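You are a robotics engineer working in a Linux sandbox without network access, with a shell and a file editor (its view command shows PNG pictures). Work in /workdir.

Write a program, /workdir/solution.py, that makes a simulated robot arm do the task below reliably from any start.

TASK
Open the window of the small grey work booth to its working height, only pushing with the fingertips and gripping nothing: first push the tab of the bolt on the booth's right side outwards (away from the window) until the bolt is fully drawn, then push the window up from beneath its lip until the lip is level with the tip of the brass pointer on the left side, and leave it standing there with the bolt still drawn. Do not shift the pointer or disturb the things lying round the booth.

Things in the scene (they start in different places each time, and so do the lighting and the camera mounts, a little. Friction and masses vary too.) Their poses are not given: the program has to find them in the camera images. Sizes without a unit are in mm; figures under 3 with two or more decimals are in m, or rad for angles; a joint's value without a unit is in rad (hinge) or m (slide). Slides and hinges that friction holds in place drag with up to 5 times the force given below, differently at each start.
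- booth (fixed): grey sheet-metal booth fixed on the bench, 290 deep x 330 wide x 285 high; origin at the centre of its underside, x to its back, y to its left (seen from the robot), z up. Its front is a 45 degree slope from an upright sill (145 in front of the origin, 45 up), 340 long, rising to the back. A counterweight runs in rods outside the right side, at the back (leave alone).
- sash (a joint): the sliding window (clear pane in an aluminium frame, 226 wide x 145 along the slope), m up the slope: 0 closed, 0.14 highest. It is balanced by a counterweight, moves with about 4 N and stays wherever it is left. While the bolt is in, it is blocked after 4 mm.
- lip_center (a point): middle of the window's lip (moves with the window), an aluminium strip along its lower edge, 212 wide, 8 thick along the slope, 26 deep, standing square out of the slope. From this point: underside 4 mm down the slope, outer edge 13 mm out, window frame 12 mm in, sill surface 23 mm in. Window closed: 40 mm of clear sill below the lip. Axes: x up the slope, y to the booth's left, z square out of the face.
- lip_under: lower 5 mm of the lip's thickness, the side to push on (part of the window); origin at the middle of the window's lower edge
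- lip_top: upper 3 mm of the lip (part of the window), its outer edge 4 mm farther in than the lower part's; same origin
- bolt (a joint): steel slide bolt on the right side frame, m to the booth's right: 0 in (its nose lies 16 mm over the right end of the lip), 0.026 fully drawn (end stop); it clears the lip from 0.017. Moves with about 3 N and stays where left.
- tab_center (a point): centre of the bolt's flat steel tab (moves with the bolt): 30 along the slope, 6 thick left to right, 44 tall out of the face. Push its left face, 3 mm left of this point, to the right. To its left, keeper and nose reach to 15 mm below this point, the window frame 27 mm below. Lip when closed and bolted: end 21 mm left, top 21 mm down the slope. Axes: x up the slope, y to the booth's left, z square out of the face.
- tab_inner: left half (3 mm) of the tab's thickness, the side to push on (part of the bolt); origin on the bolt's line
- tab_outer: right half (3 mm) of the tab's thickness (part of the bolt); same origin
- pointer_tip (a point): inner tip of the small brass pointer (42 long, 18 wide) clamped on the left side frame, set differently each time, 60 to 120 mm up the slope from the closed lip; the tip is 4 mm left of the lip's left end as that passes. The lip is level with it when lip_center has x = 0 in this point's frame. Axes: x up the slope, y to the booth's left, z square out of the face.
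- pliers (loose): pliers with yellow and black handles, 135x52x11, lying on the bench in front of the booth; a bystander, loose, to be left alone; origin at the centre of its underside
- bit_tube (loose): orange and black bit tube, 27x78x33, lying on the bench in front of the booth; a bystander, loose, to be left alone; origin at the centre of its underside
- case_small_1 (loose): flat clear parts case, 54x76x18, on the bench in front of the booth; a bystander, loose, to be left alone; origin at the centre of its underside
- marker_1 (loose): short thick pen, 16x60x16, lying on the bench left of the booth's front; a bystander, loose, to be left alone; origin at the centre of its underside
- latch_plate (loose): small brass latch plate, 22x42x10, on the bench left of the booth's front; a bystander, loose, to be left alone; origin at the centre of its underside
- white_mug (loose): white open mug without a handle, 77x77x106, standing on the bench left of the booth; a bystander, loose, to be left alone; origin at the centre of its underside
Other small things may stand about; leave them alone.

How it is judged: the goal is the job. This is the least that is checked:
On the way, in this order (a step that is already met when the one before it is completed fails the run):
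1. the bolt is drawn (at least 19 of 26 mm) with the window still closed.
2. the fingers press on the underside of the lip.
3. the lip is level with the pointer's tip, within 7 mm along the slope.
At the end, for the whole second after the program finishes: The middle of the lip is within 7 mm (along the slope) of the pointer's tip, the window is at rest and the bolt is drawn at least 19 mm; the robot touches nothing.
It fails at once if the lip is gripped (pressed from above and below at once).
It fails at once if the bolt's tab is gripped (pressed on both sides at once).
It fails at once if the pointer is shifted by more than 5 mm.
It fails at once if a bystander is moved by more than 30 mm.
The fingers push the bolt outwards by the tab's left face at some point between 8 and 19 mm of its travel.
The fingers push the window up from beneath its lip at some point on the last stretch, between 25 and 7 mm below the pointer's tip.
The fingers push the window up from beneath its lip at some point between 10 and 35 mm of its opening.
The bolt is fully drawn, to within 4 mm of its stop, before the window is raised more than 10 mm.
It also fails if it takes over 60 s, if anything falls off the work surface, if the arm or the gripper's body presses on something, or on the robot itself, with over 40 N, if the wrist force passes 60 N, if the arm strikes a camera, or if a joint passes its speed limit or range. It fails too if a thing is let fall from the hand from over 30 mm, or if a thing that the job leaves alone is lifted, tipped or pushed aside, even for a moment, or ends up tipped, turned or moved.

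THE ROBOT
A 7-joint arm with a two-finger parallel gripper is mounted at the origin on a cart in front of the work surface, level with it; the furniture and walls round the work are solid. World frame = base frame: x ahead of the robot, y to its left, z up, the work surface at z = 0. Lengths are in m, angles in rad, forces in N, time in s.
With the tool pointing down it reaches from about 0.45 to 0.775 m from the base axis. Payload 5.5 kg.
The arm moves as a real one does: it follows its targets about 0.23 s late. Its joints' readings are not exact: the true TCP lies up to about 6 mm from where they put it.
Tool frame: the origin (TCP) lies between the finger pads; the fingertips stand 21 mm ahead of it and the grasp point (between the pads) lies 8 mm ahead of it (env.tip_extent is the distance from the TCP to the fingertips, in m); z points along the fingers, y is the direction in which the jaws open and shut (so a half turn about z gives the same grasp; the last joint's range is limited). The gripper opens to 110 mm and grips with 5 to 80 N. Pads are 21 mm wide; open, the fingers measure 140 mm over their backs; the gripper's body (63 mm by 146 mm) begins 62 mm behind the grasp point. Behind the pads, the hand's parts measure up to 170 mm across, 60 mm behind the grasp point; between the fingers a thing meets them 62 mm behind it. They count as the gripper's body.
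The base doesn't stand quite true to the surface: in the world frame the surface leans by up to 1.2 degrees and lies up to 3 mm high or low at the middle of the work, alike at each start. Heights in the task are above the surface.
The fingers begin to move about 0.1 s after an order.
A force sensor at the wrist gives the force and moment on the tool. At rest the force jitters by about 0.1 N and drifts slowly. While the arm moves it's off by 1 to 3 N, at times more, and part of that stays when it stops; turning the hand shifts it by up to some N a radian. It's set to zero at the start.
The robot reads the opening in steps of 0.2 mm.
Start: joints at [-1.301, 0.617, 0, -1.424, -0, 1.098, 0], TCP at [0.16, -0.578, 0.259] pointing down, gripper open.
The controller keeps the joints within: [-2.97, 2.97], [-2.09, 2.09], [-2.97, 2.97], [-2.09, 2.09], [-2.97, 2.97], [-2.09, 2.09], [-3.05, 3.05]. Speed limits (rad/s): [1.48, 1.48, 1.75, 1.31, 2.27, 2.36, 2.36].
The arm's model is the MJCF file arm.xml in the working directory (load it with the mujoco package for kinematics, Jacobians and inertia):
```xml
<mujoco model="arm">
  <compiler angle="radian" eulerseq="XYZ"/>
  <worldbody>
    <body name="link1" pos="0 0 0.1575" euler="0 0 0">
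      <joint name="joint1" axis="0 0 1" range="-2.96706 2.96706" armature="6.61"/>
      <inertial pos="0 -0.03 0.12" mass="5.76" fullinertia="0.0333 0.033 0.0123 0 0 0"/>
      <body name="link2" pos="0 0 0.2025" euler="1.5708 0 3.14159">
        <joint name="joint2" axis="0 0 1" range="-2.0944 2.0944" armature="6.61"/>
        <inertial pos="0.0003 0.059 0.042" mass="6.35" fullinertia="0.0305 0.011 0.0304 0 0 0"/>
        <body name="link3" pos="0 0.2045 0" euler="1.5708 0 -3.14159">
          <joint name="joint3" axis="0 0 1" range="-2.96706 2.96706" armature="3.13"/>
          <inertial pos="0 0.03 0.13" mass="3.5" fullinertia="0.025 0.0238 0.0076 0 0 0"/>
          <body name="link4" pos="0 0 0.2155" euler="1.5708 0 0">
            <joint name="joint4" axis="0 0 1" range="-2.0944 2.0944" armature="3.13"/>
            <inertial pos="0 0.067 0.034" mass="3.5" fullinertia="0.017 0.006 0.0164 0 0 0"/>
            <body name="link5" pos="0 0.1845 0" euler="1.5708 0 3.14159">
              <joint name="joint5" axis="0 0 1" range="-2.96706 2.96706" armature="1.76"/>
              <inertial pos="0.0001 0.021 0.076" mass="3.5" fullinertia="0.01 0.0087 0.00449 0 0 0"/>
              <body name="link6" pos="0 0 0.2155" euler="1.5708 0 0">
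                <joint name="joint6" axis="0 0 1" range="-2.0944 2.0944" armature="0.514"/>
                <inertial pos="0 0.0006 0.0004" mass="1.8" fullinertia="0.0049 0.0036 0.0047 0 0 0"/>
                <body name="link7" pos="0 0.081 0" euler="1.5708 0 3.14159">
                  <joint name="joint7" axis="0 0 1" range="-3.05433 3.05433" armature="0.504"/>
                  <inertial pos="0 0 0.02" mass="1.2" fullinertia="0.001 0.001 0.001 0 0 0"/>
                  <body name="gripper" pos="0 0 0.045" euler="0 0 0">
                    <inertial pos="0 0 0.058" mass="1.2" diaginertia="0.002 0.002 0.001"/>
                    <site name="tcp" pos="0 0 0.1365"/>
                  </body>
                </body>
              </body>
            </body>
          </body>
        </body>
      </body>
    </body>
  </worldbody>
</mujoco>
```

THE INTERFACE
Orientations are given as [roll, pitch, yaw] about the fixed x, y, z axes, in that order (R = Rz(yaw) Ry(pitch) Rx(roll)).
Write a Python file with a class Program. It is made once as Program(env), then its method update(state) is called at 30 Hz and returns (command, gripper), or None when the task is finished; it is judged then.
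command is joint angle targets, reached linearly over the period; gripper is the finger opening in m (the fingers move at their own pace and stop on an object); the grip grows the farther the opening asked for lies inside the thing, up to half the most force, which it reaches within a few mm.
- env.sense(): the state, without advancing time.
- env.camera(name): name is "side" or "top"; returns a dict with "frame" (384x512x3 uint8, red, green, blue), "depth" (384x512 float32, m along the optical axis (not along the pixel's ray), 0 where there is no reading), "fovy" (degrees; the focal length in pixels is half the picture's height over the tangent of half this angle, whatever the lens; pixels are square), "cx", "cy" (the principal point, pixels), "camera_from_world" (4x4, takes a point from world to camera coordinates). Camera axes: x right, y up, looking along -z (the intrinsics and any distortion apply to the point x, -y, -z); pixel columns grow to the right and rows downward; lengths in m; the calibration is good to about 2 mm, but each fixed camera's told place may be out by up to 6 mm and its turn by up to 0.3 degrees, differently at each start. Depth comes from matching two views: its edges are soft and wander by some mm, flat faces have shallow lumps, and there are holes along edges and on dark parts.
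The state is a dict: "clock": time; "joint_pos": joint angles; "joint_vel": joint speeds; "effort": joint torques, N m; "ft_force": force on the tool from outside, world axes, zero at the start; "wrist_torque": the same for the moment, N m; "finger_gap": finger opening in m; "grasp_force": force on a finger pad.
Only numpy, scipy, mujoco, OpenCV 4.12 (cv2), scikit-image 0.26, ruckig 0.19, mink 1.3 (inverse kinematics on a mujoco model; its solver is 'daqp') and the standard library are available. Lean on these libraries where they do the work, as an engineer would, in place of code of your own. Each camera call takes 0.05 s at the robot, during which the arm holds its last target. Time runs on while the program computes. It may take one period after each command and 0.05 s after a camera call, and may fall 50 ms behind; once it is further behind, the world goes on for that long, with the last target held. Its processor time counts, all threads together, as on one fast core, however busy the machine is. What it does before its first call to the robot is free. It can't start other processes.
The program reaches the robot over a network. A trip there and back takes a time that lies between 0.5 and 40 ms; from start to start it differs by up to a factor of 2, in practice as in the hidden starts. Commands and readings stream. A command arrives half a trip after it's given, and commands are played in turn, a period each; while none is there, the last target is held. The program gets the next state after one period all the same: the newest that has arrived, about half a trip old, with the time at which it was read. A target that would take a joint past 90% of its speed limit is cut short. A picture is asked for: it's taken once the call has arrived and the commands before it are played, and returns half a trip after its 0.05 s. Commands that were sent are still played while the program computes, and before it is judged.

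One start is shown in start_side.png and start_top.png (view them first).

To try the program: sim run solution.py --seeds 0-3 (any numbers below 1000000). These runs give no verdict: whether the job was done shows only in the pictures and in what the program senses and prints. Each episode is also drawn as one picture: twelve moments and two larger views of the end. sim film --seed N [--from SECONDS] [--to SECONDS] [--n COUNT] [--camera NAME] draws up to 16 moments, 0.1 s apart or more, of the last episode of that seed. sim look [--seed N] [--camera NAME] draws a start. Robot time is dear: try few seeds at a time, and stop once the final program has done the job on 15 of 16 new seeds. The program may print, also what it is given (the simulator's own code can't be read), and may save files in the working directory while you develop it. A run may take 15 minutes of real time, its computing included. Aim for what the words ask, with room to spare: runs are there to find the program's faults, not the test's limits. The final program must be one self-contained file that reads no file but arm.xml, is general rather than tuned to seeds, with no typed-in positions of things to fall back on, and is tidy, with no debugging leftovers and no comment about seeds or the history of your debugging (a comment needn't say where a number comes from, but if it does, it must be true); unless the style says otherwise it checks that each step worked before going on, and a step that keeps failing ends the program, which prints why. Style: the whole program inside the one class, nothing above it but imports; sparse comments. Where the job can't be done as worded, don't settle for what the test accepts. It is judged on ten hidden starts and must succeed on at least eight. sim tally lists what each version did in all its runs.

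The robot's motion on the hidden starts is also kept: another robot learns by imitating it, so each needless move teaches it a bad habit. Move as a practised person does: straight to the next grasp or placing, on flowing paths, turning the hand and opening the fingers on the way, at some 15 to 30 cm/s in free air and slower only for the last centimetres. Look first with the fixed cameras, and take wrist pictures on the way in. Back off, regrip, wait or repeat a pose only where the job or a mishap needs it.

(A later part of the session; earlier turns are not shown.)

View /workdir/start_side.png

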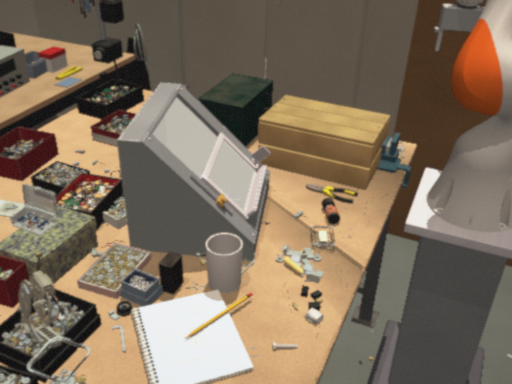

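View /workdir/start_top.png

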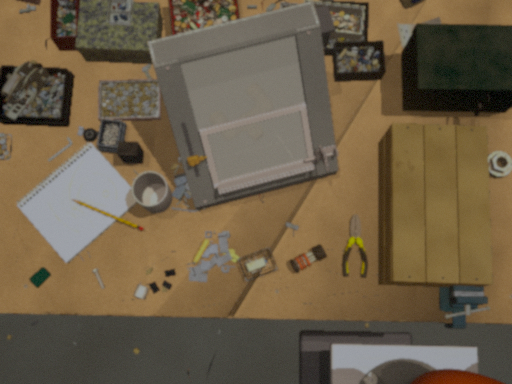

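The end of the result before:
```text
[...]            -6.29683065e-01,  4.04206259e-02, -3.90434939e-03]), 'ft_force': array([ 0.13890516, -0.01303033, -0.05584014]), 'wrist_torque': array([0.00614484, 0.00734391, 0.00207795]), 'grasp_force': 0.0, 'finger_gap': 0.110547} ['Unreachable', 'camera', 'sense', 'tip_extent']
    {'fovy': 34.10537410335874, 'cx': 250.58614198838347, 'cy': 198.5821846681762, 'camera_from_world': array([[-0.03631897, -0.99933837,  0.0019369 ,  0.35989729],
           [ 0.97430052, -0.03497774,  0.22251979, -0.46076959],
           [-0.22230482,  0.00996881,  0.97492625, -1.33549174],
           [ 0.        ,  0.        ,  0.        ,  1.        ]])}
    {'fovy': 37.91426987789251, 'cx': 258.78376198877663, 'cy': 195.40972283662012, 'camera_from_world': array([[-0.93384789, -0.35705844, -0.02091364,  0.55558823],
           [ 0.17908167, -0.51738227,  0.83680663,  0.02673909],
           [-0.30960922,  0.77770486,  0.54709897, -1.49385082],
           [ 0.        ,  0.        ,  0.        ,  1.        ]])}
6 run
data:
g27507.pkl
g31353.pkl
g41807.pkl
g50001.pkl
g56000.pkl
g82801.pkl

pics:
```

```bash
cd /workdir; i=0; for h in 82801 56000 50001 31353 41807 27507; do mv data/g$h.pkl data/s$i.pkl; i=$((i+1)); done
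cat > v.py <<'E'
import pickle,numpy as np,cv2
D=[pickle.load(open(f'data/s{i}.pkl','rb')) for i in range(6)]
for n in('top','side'):
    ims=[d[n][0]['frame'][...,::-1] for d in D]
    cv2.imwrite(f'pics/all_{n}.png',np.vstack([np.hstack(ims[:3]),np.hstack(ims[3:])]))
d=D[0]
o=[]
for n,(x,y) in(('top',(130,0)),('side',(90,60))):
    f=np.mean([c['frame'] for c in d[n]],0).astype(np.uint8)[y:y+220,x:x+220,::-1]
    z=d[n][0]['depth'][y:y+220,x:x+220]
    print(np.std((d[n][0]['depth']-d[n][1]['depth'])[(d[n][0]['depth']>0)&(d[n][1]['depth']>0)]),np.median(abs(d[n][0]['depth']-d[n][1]['depth'])),np.std(d[n][0]['frame']*1.-d[n][1]['frame']))
    lo,hi=np.percentile(z[z>0],[1,90])
    zc=cv2.applyColorMap(np.clip((z-lo)/(hi-lo)*255,0,255).astype(np.uint8),cv2.COLORMAP_TURBO);zc[z==0]=0
    o.append(np.hstack([cv2.resize(f,None,fx=4,fy=4,interpolation=cv2.INTER_CUBIC),cv2.resize(zc,None,fx=4,fy=4,interpolation=0)]))
cv2.imwrite('pics/z.png',np.vstack(o))
E
python v.py
```

View /workdir/pics/all_top.png

View /workdir/pics/all_side.png

View /workdir/pics/z.png

```text
0.0064907386 0.0034880638 3.0665108751291825
0.010381557 0.0043587685 1.7620706463260294
```

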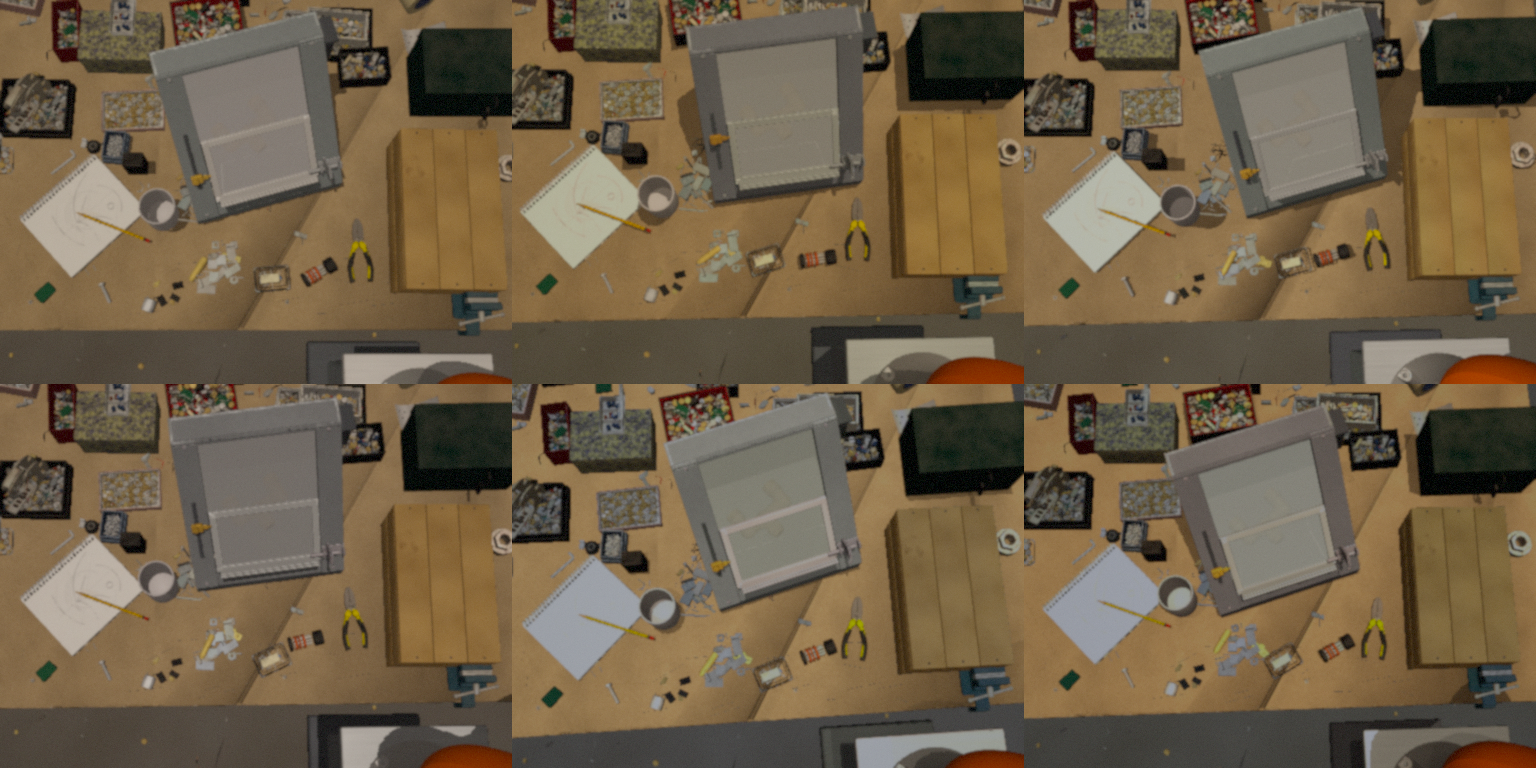

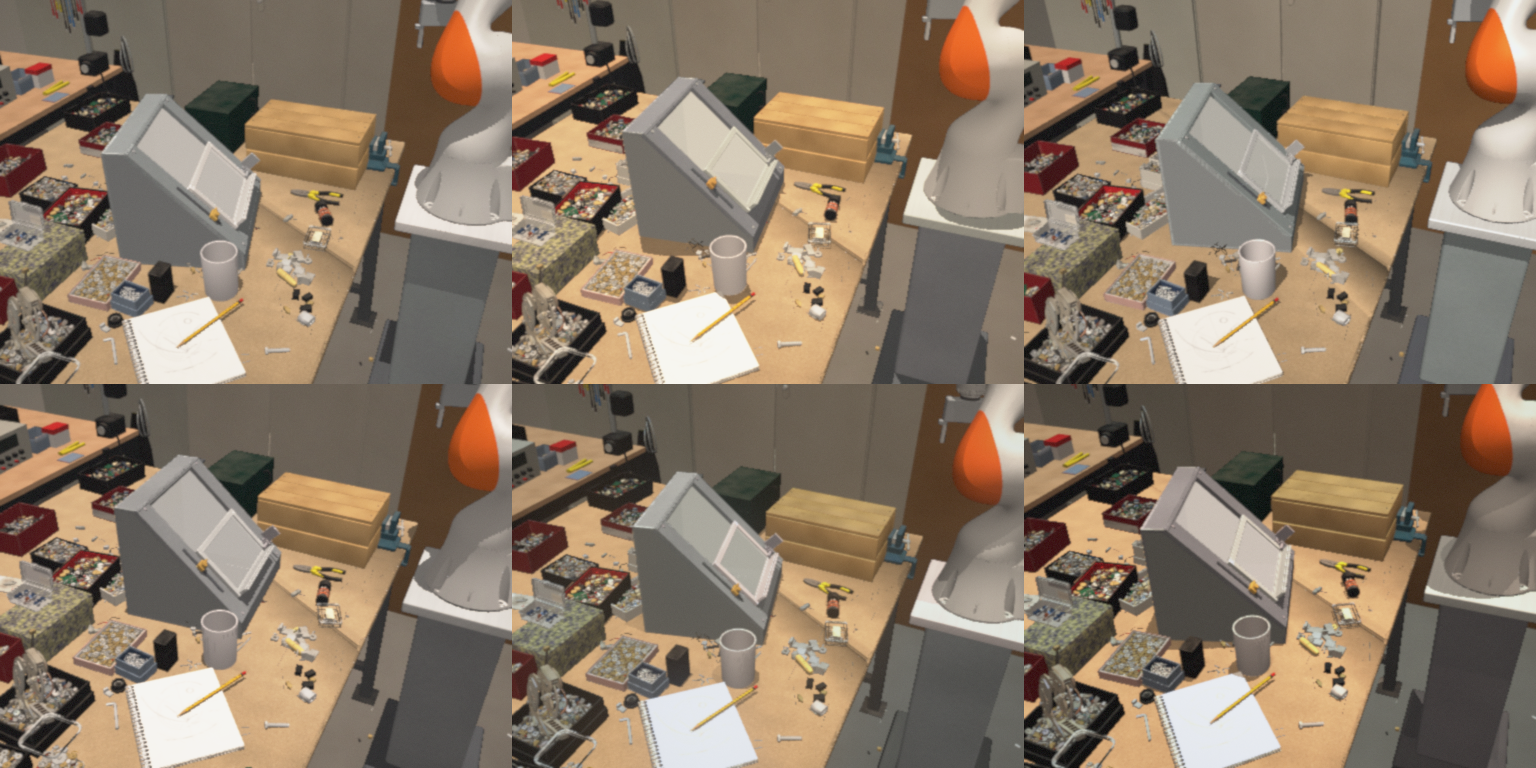

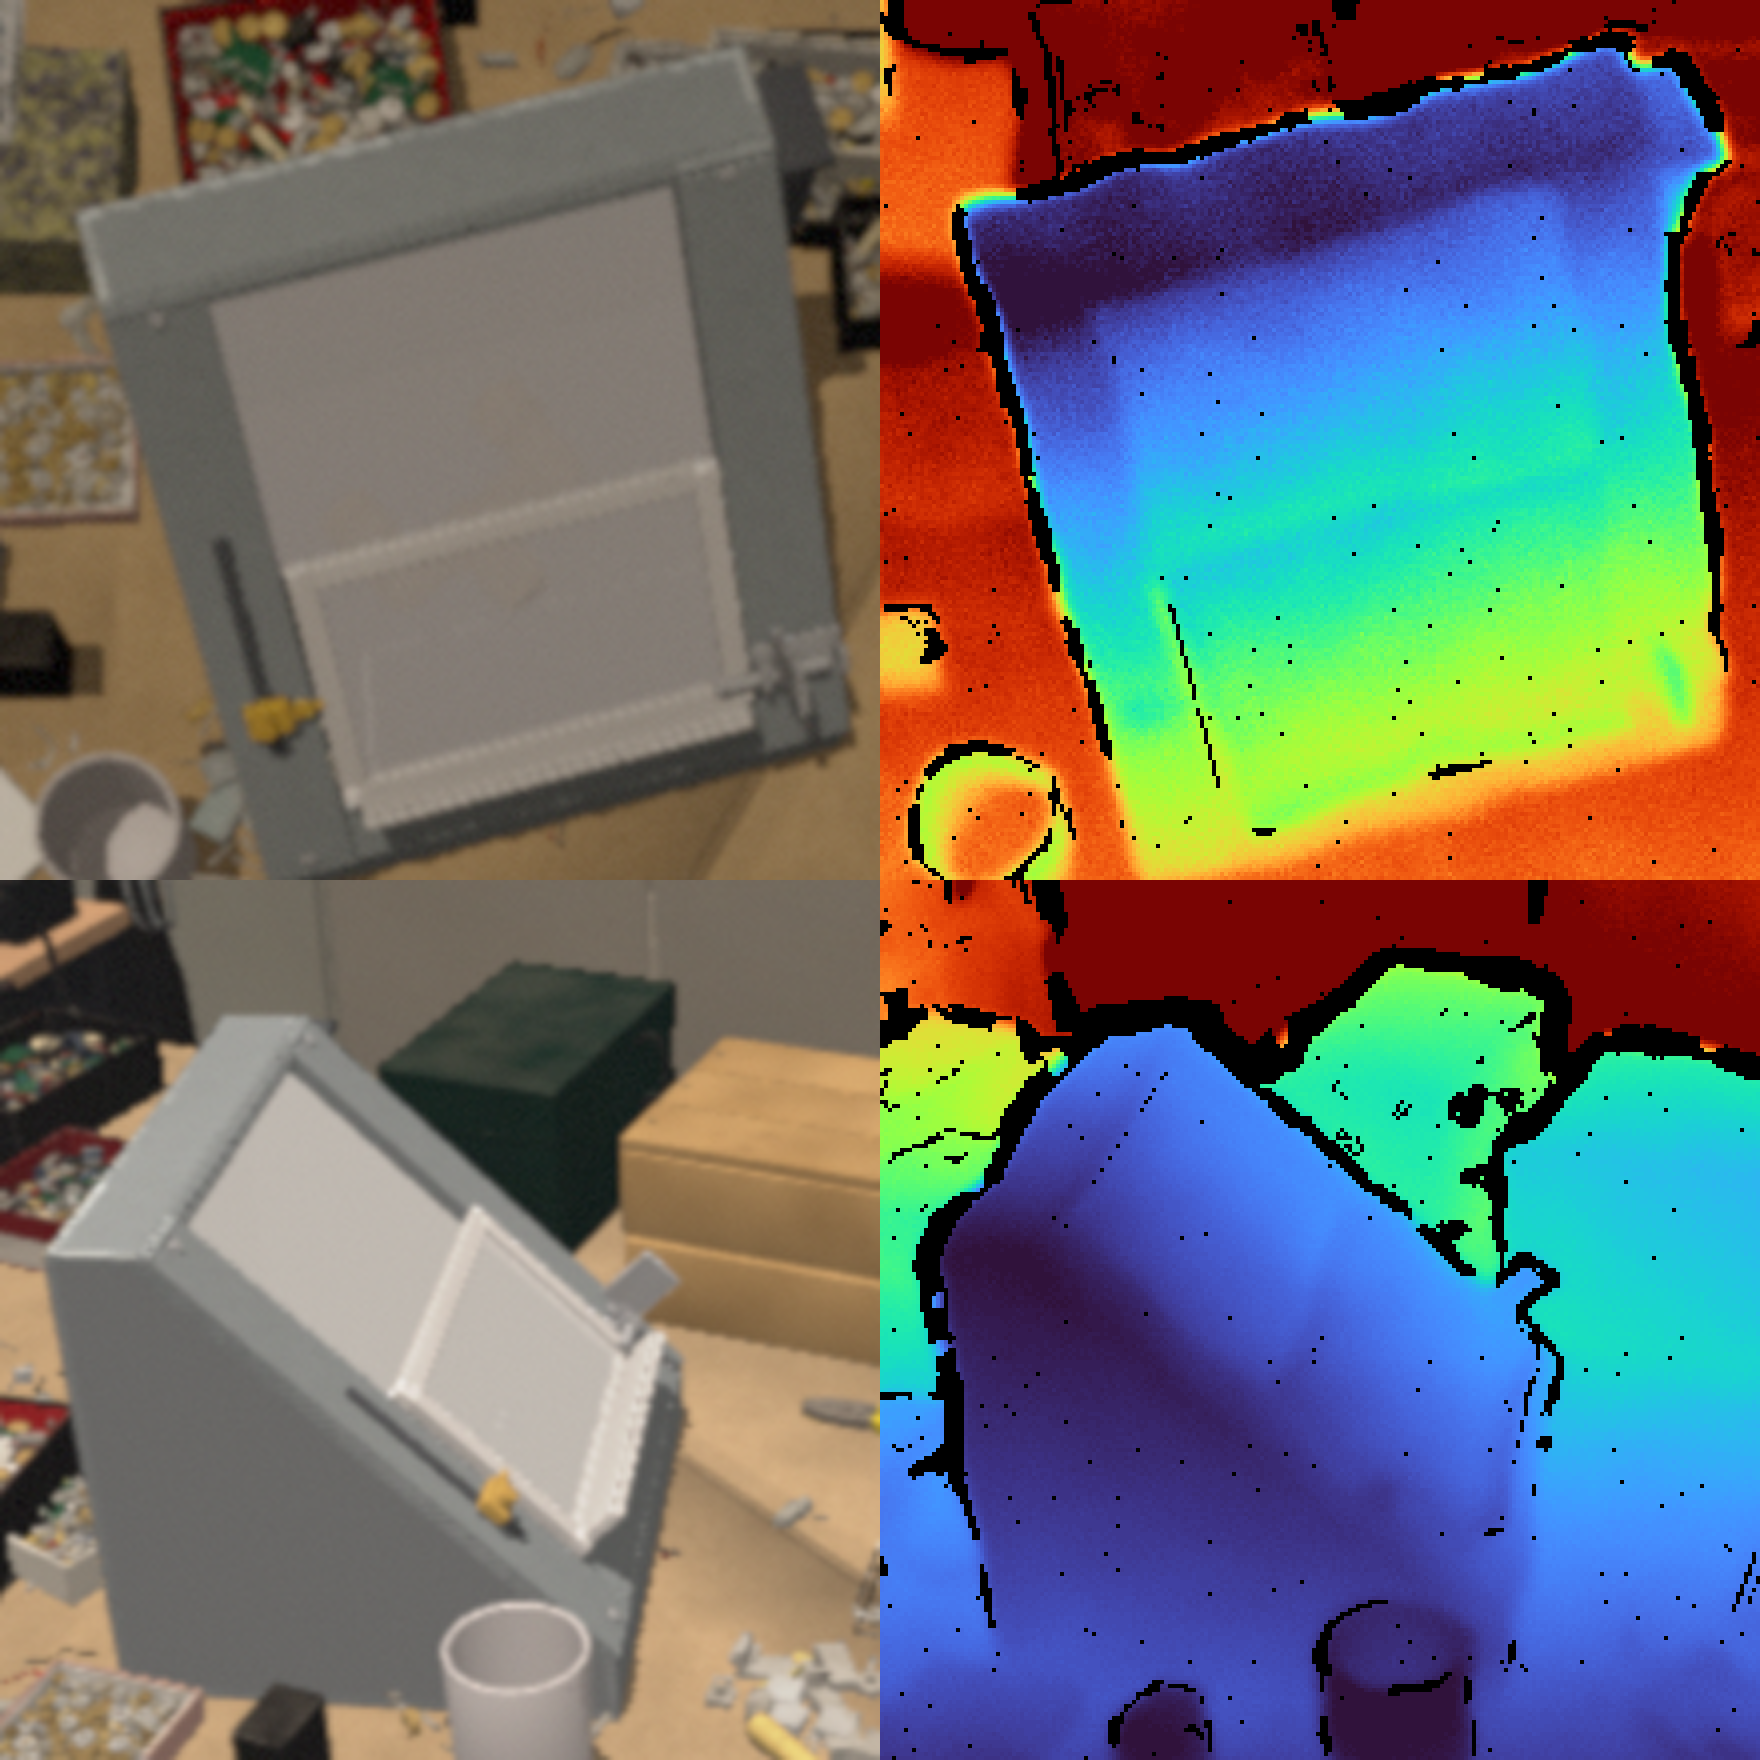

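```bash
cd /workdir; cat > p.py <<'E'
import pickle,numpy as np,cv2
from scipy.spatial.transform import Rotation as Ro
from scipy.optimize import least_squares
from scipy import ndimage as ni
def load(i,n):
    L=pickle.load(open(f'data/s{i}.pkl','rb'))[n]
    c=dict(L[0]); c['frame']=np.mean([l['frame'] for l in L],0).astype(np.float32)
    Z=np.array([l['depth'] for l in L]); c['depth']=np.where((Z>0).all(0),Z.mean(0),np.nan)
    c['f']=192/np.tan(np.radians(c['fovy'])/2)
    v,u=np.mgrid[:384,:512]; z=c['depth']
    P=np.stack([(u-c['cx'])/c['f']*z,-(v-c['cy'])/c['f']*z,-z],-1)
    T=np.linalg.inv(c['camera_from_world']); c['P']=P@T[:3,:3].T+T[:3,3]; c['o']=T[:3,3]
    return c
def proj(c,P):
    T=c['camera_from_world'];q=P@T[:3,:3].T+T[:3,3]
    return np.stack([c['cx']+c['f']*q[...,0]/-q[...,2],c['cy']-c['f']*q[...,1]/-q[...,2]],-1)
s=np.sqrt(.5)
RF=np.array([[s,0,-s],[0,1,0],[s,0,s]]); OF=np.array([-.145,0,.045])
def coarse(c):
    P=c['P']; ok=np.isfinite(P[...,0])
    S=cv2.GaussianBlur(np.nan_to_num(P),(0,0),3)/cv2.GaussianBlur(ok*1.,(0,0),3)[...,None]
    N=np.cross(np.gradient(S,axis=0),np.gradient(S,axis=1));N/=np.linalg.norm(N,axis=-1,keepdims=True)
    m=(abs(N[...,2]-s)<.15)&(N[...,0]<0)&(P[...,2]>.04)&(P[...,2]<.3)
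    l,k=ni.label(ni.binary_opening(ni.binary_closing(m),iterations=2)); m=(l==1+np.argmax(np.bincount(l.ravel())[1:]))&ok
    Q=P[m];n=np.linalg.svd(Q-Q.mean(0),full_matrices=False)[2][2];n*=np.sign(n[2])
    yaw=np.arctan2(-n[1],-n[0]);R=Ro.from_euler('z',yaw).as_matrix();q=Q@R
    x=np.median(q[:,0]-q[:,2])+.19; y=np.mean(np.percentile(q[:,1],[1,99]))
    return R@[x,y,0],yaw,np.degrees(np.arccos(n[2]))
def table(c):
    P=c['P'].reshape(-1,3);P=P[abs(P[:,2])<.03];P=P[np.hypot(P[:,0]-.7,P[:,1]-.35)<.5];A=np.c_[P[:,:2]-[.7,.35],np.ones(len(P))];w=np.zeros(3)
    for t in(.02,.01,.006,.004,.004,.004):
        m=abs(A@w-P[:,2])<t;w=np.linalg.lstsq(A[m],P[m,2],rcond=None)[0]
    return w
if __name__=='__main__':
  out=[]
  for i in range(6):
    t,sd=load(i,'top'),load(i,'side')
    p,yaw,a=coarse(t);w=table(t);print(p,np.degrees(yaw),a,w*1000,table(sd)*1000,t['o'],sd['o'])
    p[2]=w@[p[0]-.7,p[1]-.35,1]
    R=(Ro.from_rotvec([w[1],-w[0],0])*Ro.from_euler('z',yaw)).as_matrix()
    row=[]
    for c in(t,sd):
        X,Y=np.meshgrid(np.arange(.37,-.03,-.001),np.arange(.2,-.2,-.001),indexing='ij')
        G=(np.stack([X,Y,0*X],-1)@RF.T+OF)@R.T+p;uv=proj(c,G).astype(np.float32)
        row.append(cv2.remap(c['frame'],uv,None,cv2.INTER_CUBIC)[...,::-1].clip(0,255).astype(np.uint8))
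        h=(((c['P']-p)@R-OF)@RF)[...,2].astype(np.float32)
        h=cv2.remap(h,uv,None,0)
        row.append(cv2.applyColorMap(np.clip(np.nan_to_num(h,nan=-1)*5000+110,0,255).astype(np.uint8),cv2.COLORMAP_TURBO))
    out.append(np.hstack(row))
  cv2.imwrite('pics/r.png',np.vstack(out[:4]))
E
python p.py 2>&1 | grep -v Warn
```

View /workdir/pics/r.png

```text
[0.61128194 0.35174407 0.        ] 14.493000020313236 41.81692191452457 [ 5.58875492 -4.00457217  5.28836554] [12.48184692 10.55618522 -7.4410815 ] [0.18881732 0.36902828 1.38174299] [0.02303551 1.37913672 0.79729979]
[0.61172524 0.30272881 0.        ] 6.391148709814011 41.807199534579034 [ 3.51040954  0.39617959 -1.51827595] [ 5.51175765  3.80564155 -0.42731327] [0.18861165 0.35831214 1.37731976] [0.04052344 1.38426153 0.8205446 ]
[0.60372808 0.28805103 0.        ] 14.520829519780364 41.86506345537174 [ 8.56747606 -1.98221496  7.53411495] [10.4144892   1.73867855 -2.80127158] [0.17476628 0.35095313 1.4061754 ] [0.04562238 1.37918084 0.81568141]
[0.6101511  0.31933672 0.        ] 5.64653749826312 41.54595267239333 [ 6.08253324 -7.50152368  5.19913446] [ 7.61747906 -7.07844857  5.6825995 ] [0.19003712 0.35049804 1.40115684] [0.02258857 1.37670493 0.81229844]
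[0.6262687  0.31272007 0.        ] 13.201908037693599 41.47988730082245 [ 2.06211773 -2.53357328 -8.26920813] [ 5.69496898  5.96997596 -6.86862854] [0.19081551 0.35649941 1.37393677] [0.02953839 1.385535   0.82105476]
[0.60074549 0.35149527 0.        ] 15.609818979699801 41.71507077118523 [ 5.99120313 -1.41475312 -6.77937808] [8.06486642 4.92328979 0.05903268] [0.1651129  0.35685576 1.40383922] [0.05153644 1.37398684 0.80652817]
```

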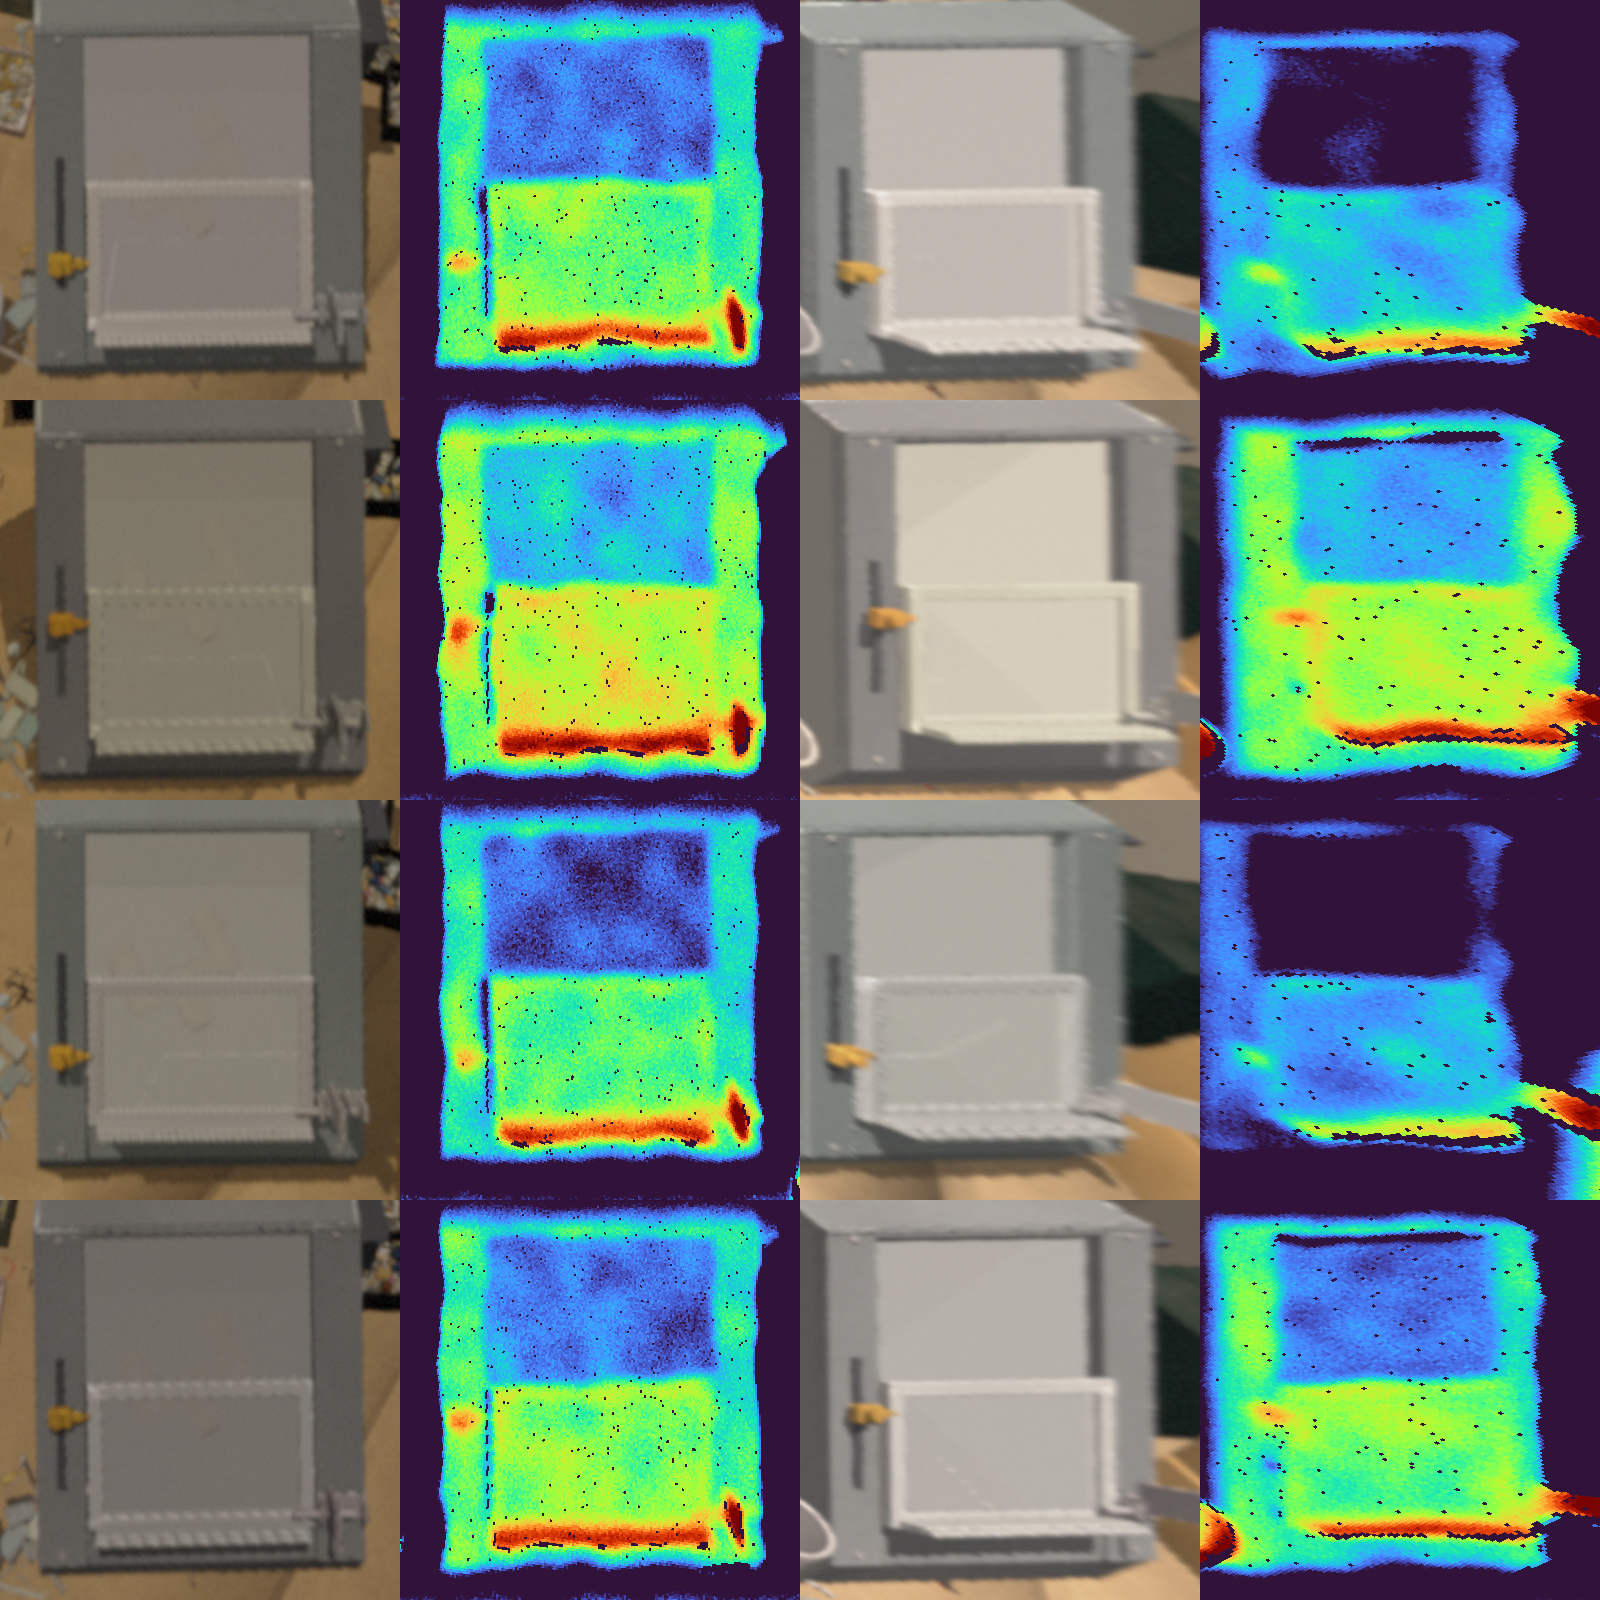

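```bash
cd /workdir; cat > e.py <<'E'
from p import *
import time,warnings;warnings.simplefilter('ignore')
F=lambda *p:OF+RF@np.array(p)/1000
B=lambda *p:np.array(p)/1000
both=[(F(0,165,0),F(340,165,0)),(F(100,-165,0),F(300,-165,0)),(B(145,165,285),B(145,-165,285)),(B(95,165,285),B(145,165,285)),(F(340,165,0),F(340,-165,0)),(F(195,113,0),F(330,113,0))]
E={'top':both+[(F(0,165,0),F(0,-165,0)),(F(195,-113,0),F(330,-113,0)),(F(40,106,36),F(40,-106,36))],
 'side':both+[(B(145,165,0),B(145,165,285)),(B(145,165,0),B(-60,165,0)),(F(40,106,36),F(40,-106,36)),(B(95,-165,285),B(145,-165,285))]}
def pr(c,x,k,P):
    W=Ro.from_euler('zyx',x[3:6]).apply(P)+x[:3];e=x[6+6*k:12+6*k]
    return proj(c,Ro.from_rotvec(e[3:]).apply(W-c['o'])+c['o']+e[:3])
def fit(C):
    p,yaw,_=coarse(C[0]);x=np.r_[p,yaw,np.zeros(14)]
    sig=np.r_[1,1,.002,1,.01,.01,np.tile([.003]*3+[.0026]*3,2)];x0=x.copy()
    for rad in(8,4,2.5):
        obs=[]
        for k,(c,n) in enumerate(zip(C,E)):
            PP,NN,DD,II=[],[],[],[]
            for j,(a,b) in enumerate(E[n]):
                m=max(1,round(np.linalg.norm(b-a)/.05));t=np.linspace(.06,.94,m*10)
                P=a+t[:,None]*(b-a);uv=pr(c,x,k,P);d=uv[-1]-uv[0];nr=np.array([-d[1],d[0]])/np.linalg.norm(d)
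                o=np.arange(-rad-1,rad+1.01,.125)
                S=cv2.remap(c['frame'],(uv[:,None]+o[:,None]*nr).astype(np.float32),None,cv2.INTER_CUBIC,borderMode=cv2.BORDER_REPLICATE).reshape(m,10,-1,3).mean(1)
                g=np.linalg.norm(ni.gaussian_filter1d(S,4,axis=1,order=1),axis=2)
                off=o[g.argmax(1)]
                Pm=P.reshape(m,10,3).mean(1)
                PP+=list(Pm);NN+=[nr]*m;DD+=list(pr(c,x,k,Pm)@nr+off);II+=[j]*m
            obs.append(tuple(map(np.array,(PP,NN,DD,II))))
        def res(x):
            r=np.concatenate([((pr(C[k],x,k,P)*N).sum(1)-D) for k,(P,N,D,_) in enumerate(obs)])
            sc=rad/5
            return np.r_[np.sign(r)*sc*np.sqrt(np.log1p((r/sc)**2))/.5,(x-x0)/sig]
        x=least_squares(res,x,x_scale=.01,method='lm').x
    return x,obs
if __name__=='__main__':
  np.set_printoptions(precision=1,suppress=True,linewidth=200)
  acc=[[],[]];H=[];ims=[]
  for i in range(6):
    C=[load(i,n) for n in E];t=time.time();x,obs=fit(C);print(i,x*1000,time.time()-t)
    for k,(P,N,D,I) in enumerate(obs):
        r=(pr(C[k],x,k,P)*N).sum(1)-D;print('  ',*[r[I==j] for j in range(I.max()+1)])
        X,Y=np.meshgrid(np.arange(.37,-.03,-.0005),np.arange(.2,-.2,-.0005),indexing='ij')
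        uv=pr(C[k],x,k,(np.stack([X,Y,0*X],-1)@RF.T+OF).reshape(-1,3)).reshape(*X.shape,2).astype(np.float32)
        acc[k].append(cv2.remap(C[k]['frame'],uv,None,cv2.INTER_CUBIC)[...,::-1])
        c=C[k];e=x[6+6*k:12+6*k];W=Ro.from_rotvec(-e[3:]).apply(c['P'].reshape(-1,3)-c['o']-e[:3])+c['o']
        b=Ro.from_euler('zyx',x[3:6]).inv().apply(W-x[:3]);f=(b-OF)@RF*1000
        box=lambda a,b,c,d:np.median(f[(f[:,0]>a)&(f[:,0]<b)&(f[:,1]>c)&(f[:,1]<d)&(abs(f[:,2])<30),2])
        print('     h',np.array([box(180,320,125,155),box(120,300,-155,-125),box(80,160,-80,80),box(210,320,-80,80),1000*np.median(b[(abs(b[:,2])<.02)&(np.hypot(b[:,0],b[:,1])<.35),2])]))
  cv2.imwrite('pics/r.png',np.vstack([np.hstack([np.mean(acc[0],0)*1.5,np.mean(acc[1],0)]),np.hstack([acc[0][3]*1.5,acc[1][3]])]))
E
python e.py
```

View /workdir/pics/r.png

```text
0 [609.9 356.3  -1.1 265.1   6.8  -8.2   0.3  -1.3   0.5  -2.2   0.6   0.3  -0.3   1.3  -2.9   3.3   0.8  -0.4] 0.2898852825164795
   [-0.2 -0.2 -0.2 -0.1 -0.2 -0.3 -0.5] [-2.2 -2.3  0.2  0.1] [0.9 0.6 0.6 2.8 2.8 0.4 2.9] [-0.2] [-0.1 -2.7 -2.7 -2.7 -2.6 -2.7 -0.1] [0.8 0.7 0.6] [-1.2 -0.2 -0.2 -0.2 -0.1 -0.2 -1.5] [0.3 0.2 0.2] [2.7 2.8 2.8 2.8]
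     h [ 2.3  1.4  3.3 -9.4  4. ]
   [ 0.1 -0.2 -0.3 -0.3 -0.4 -0.5 -0.8] [-0.2 -0.2 -0.3 -0.4] [-0.2 -0.3 -0.1  2.9  2.1 -0.1 -0.1] [0.5] [-2.7 -2.7 -2.6 -2.6 -2.6 -2.4 -2.1] [ 0.1  0.1 -0. ] [0.8 0.5 0.4 0.8 0.4 0.2] [ 2.8 -0.1 -0.2 -0.1] [1.  0.9 1.2 1.2] [0.5]
     h [ -1.2  -2.8   0.1 -12.4  -2.3]
1 [611.4 298.7  -0.7 121.8  -2.3  -3.9  -0.2   1.4  -2.3   1.2   0.1   0.9   0.2  -1.4   0.7  -1.3   0.3  -0.9] 0.19375038146972656
   [ 0.7  0.1 -0.3 -0.3 -0.3 -0.1 -0.2] [-0.1  0.1  0.1 -1.1] [ 0.2 -0.2  0.   0.  -0.6  0.5  0.1] [0.2] [-2.6 -3.  -0.5 -2.9 -2.9 -3.  -2.8] [0.8 0.9 0.8] [ 0.  -2.6 -2.5 -2.7 -2.6 -2.6  0.1] [ 0.  -0.1  0. ] [0.6 0.6 0.6 0.7]
     h [ 3.6  2.6  6.4 -8.3  1.8]
   [-0.5 -0.5 -0.3 -0.3 -0.3 -0.2 -0.3] [-0.4 -0.4 -0.4 -0.3] [ 0.4 -0.5 -0.1  0.1  0.  -0.2 -0.2] [0.7] [-0.4 -2.5 -2.5 -2.5 -2.2 -2.1 -0.1] [0.3 0.4 0.3] [0.4 0.5 0.4 0.5 0.5 0.9] [ 0.   0.2  0.2 -0.5] [1.3 1.2 1.2 1.4] [0.3]
     h [ -2.   -1.1   0.1 -13.6  -1. ]
2 [612.6 293.2  -0.1 263.9   0.5  -1.6   0.1  -0.8   0.7  -1.2  -1.   -1.1  -0.1   0.8  -1.    1.5   1.2   1.1] 0.23144865036010742
   [ 0.  -0.1 -0.3  0.1 -0.1 -0.1 -0.1] [-0.1 -0.1 -0.4 -0.5] [ 0.7  0.6  0.4  0.2 -0.2 -0.2  0.2] [0.3] [-1.2 -2.7 -0.9 -2.7 -0.7 -1.1 -2.6] [0.9 0.9 0.9] [-0.1  0.5 -2.5 -2.6 -2.7 -2.5 -0.3] [0.  0.  0.2] [0.5 0.4 0.5 0.3]
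     h [ 8.4  7.6 10.5 -4.5  5.7]
   [ 0.  -0.1 -0.3 -0.4 -0.4 -0.3 -0.2] [-0.  -0.  -0.1 -0.1] [ 0.3  0.3  0.3  0.3  0.3 -0.1 -0.1] [0.5] [-2.5 -2.5 -2.4 -2.3 -2.2 -2.1 -0.2] [1.1 1.  0.9] [ 1.8 -1.   1.4 -1.2 -1.3  1.2] [-0.4 -0.6 -1.1  0.1] [1.7 1.7 1.6 1.8] [0.3]
     h [  0.7  -1.    3.8 -11.8  -1. ]
3 [613.4 322.6   0.6 115.6   2.5  -8.9  -1.1  -0.7  -0.5  -1.7   1.9   0.8   1.1   0.6   1.9  -0.6  -1.9   0.1] 0.34186816215515137
   [-0.6 -0.7 -0.2 -0.  -0.1 -0.1 -0.2] [-0.1  0.2  0.1 -0.5] [ 2.6 -0.   2.6  0.2  0.3  2.6  0.2] [-0.1] [-0.  -2.9 -2.8 -2.9 -2.9 -2.8 -0.1] [0.3 0.3 0.3] [-0.3 -0.  -0.1 -0.2 -0.2 -0.3 -0. ] [0.2 0.2 0.3] [2.8 2.7 2.7 2.7]
     h [ 1.7  1.6  5.6 -8.9  4.8]
   [ 1.  -0.1 -0.1 -0.3 -0.3 -0.3 -0.5] [-1.  -1.  -1.1 -1. ] [ 0.3  0.1 -0.2 -0.1 -0.1 -0.1 -0.2] [0.5] [-2.2 -2.5 -2.3 -2.4 -2.4 -1.9 -1.2] [ 0.1 -0.  -0.1] [0.6 0.5 2.2 0.1 0.3 0.3] [-0.2 -0.3 -0.3  0.6] [0.1 0.2 0.2 0.3] [-0.3]
     h [ 5.1  2.   6.  -8.7  1.3]
4 [621.6 312.2  -2.  254.9  -2.1  -2.3  -1.    0.1  -3.2  -0.3   1.6   0.2   1.   -0.1  -1.4   1.4   0.4   0.6] 0.16515707969665527
   [-0.1  2.9 -0.  -0.  -0.  -0.2 -0.2] [-0.1 -0.1 -0.7 -0.3] [-0.3 -0.2  0.1  0.1 -0.1 -0.1 -0.3] [-0.5] [-2.8 -2.8 -3.  -3.   0.9  0.7 -2.9] [0.7 0.7 0.4] [-0.  -2.8 -2.8 -2.8  0.3 -2.8 -0.4] [0.2 0.3 0.3] [0.4 0.5 0.4 0.3]
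     h [ -0.8   0.8   3.7 -12.4  -1.8]
   [-0.2 -0.3 -0.1 -0.2 -0.2 -0.2 -0.3] [-0.2 -0.2 -0.3 -0. ] [ 0.  -0.1 -0.2 -0.1 -0.2 -0.1  0.1] [0.9] [-2.4 -2.6 -2.4 -2.4 -2.2 -2.4 -1.9] [ 0.2  0.2 -0.1] [0.4 0.1 0.4 0.4 0.2 0.3] [-0.1 -0.  -0.   0.2] [1.1 1.1 1.2 1.2] [0.6]
     h [ -2.5  -2.4   2.6 -13.4  -1.2]
5 [592.1 352.3  -0.3 286.8  -0.5  -3.4   0.3  -0.6  -1.5  -1.    0.3  -0.3  -0.3   0.6   0.9  -0.2  -0.4   0.1] 0.3863213062286377
   [ 1.9 -0.4 -1.1 -0.8 -0.7 -0.9  0.1] [-0.1  0.1  0.   0. ] [-0.2  0.4  0.4 -0.  -0.1 -0.1 -0. ] [-0.1] [ 1.  -3.1 -3.2 -3.3 -3.3 -3.3 -2.5] [0.5 0.6 0.5] [-2.4 -2.3 -2.4 -2.3 -2.4 -2.4 -2.2] [0.  0.  0.1] [1.  1.1 1.  0.9]
     h [ -3.8  -3.3  -0.2 -15.3  -5.3]
   [-0.2 -0.3 -0.3 -0.3 -0.3 -0.4 -0.4] [-0.4 -0.2 -0.3 -0.3] [ 0.1 -0.2  0.1 -0.1 -0.1  0.1  0.2] [1.1] [-2.5 -2.7 -2.7 -2.7 -2.5 -2.5 -1.9] [0.3 0.2 0.2] [ 0.6  0.7  0.2  0.3  0.3 -0. ] [-0.1 -2.9 -0.1 -0.4] [1.2 1.2 1.3 1.4] [0.3]
     h [  0.4  -0.1   1.6 -12.2  -1. ]
[ WARN:0@3.696] global loadsave.cpp:1063 imwrite_ Unsupported depth image for selected encoder is fallbacked to CV_8U.
```

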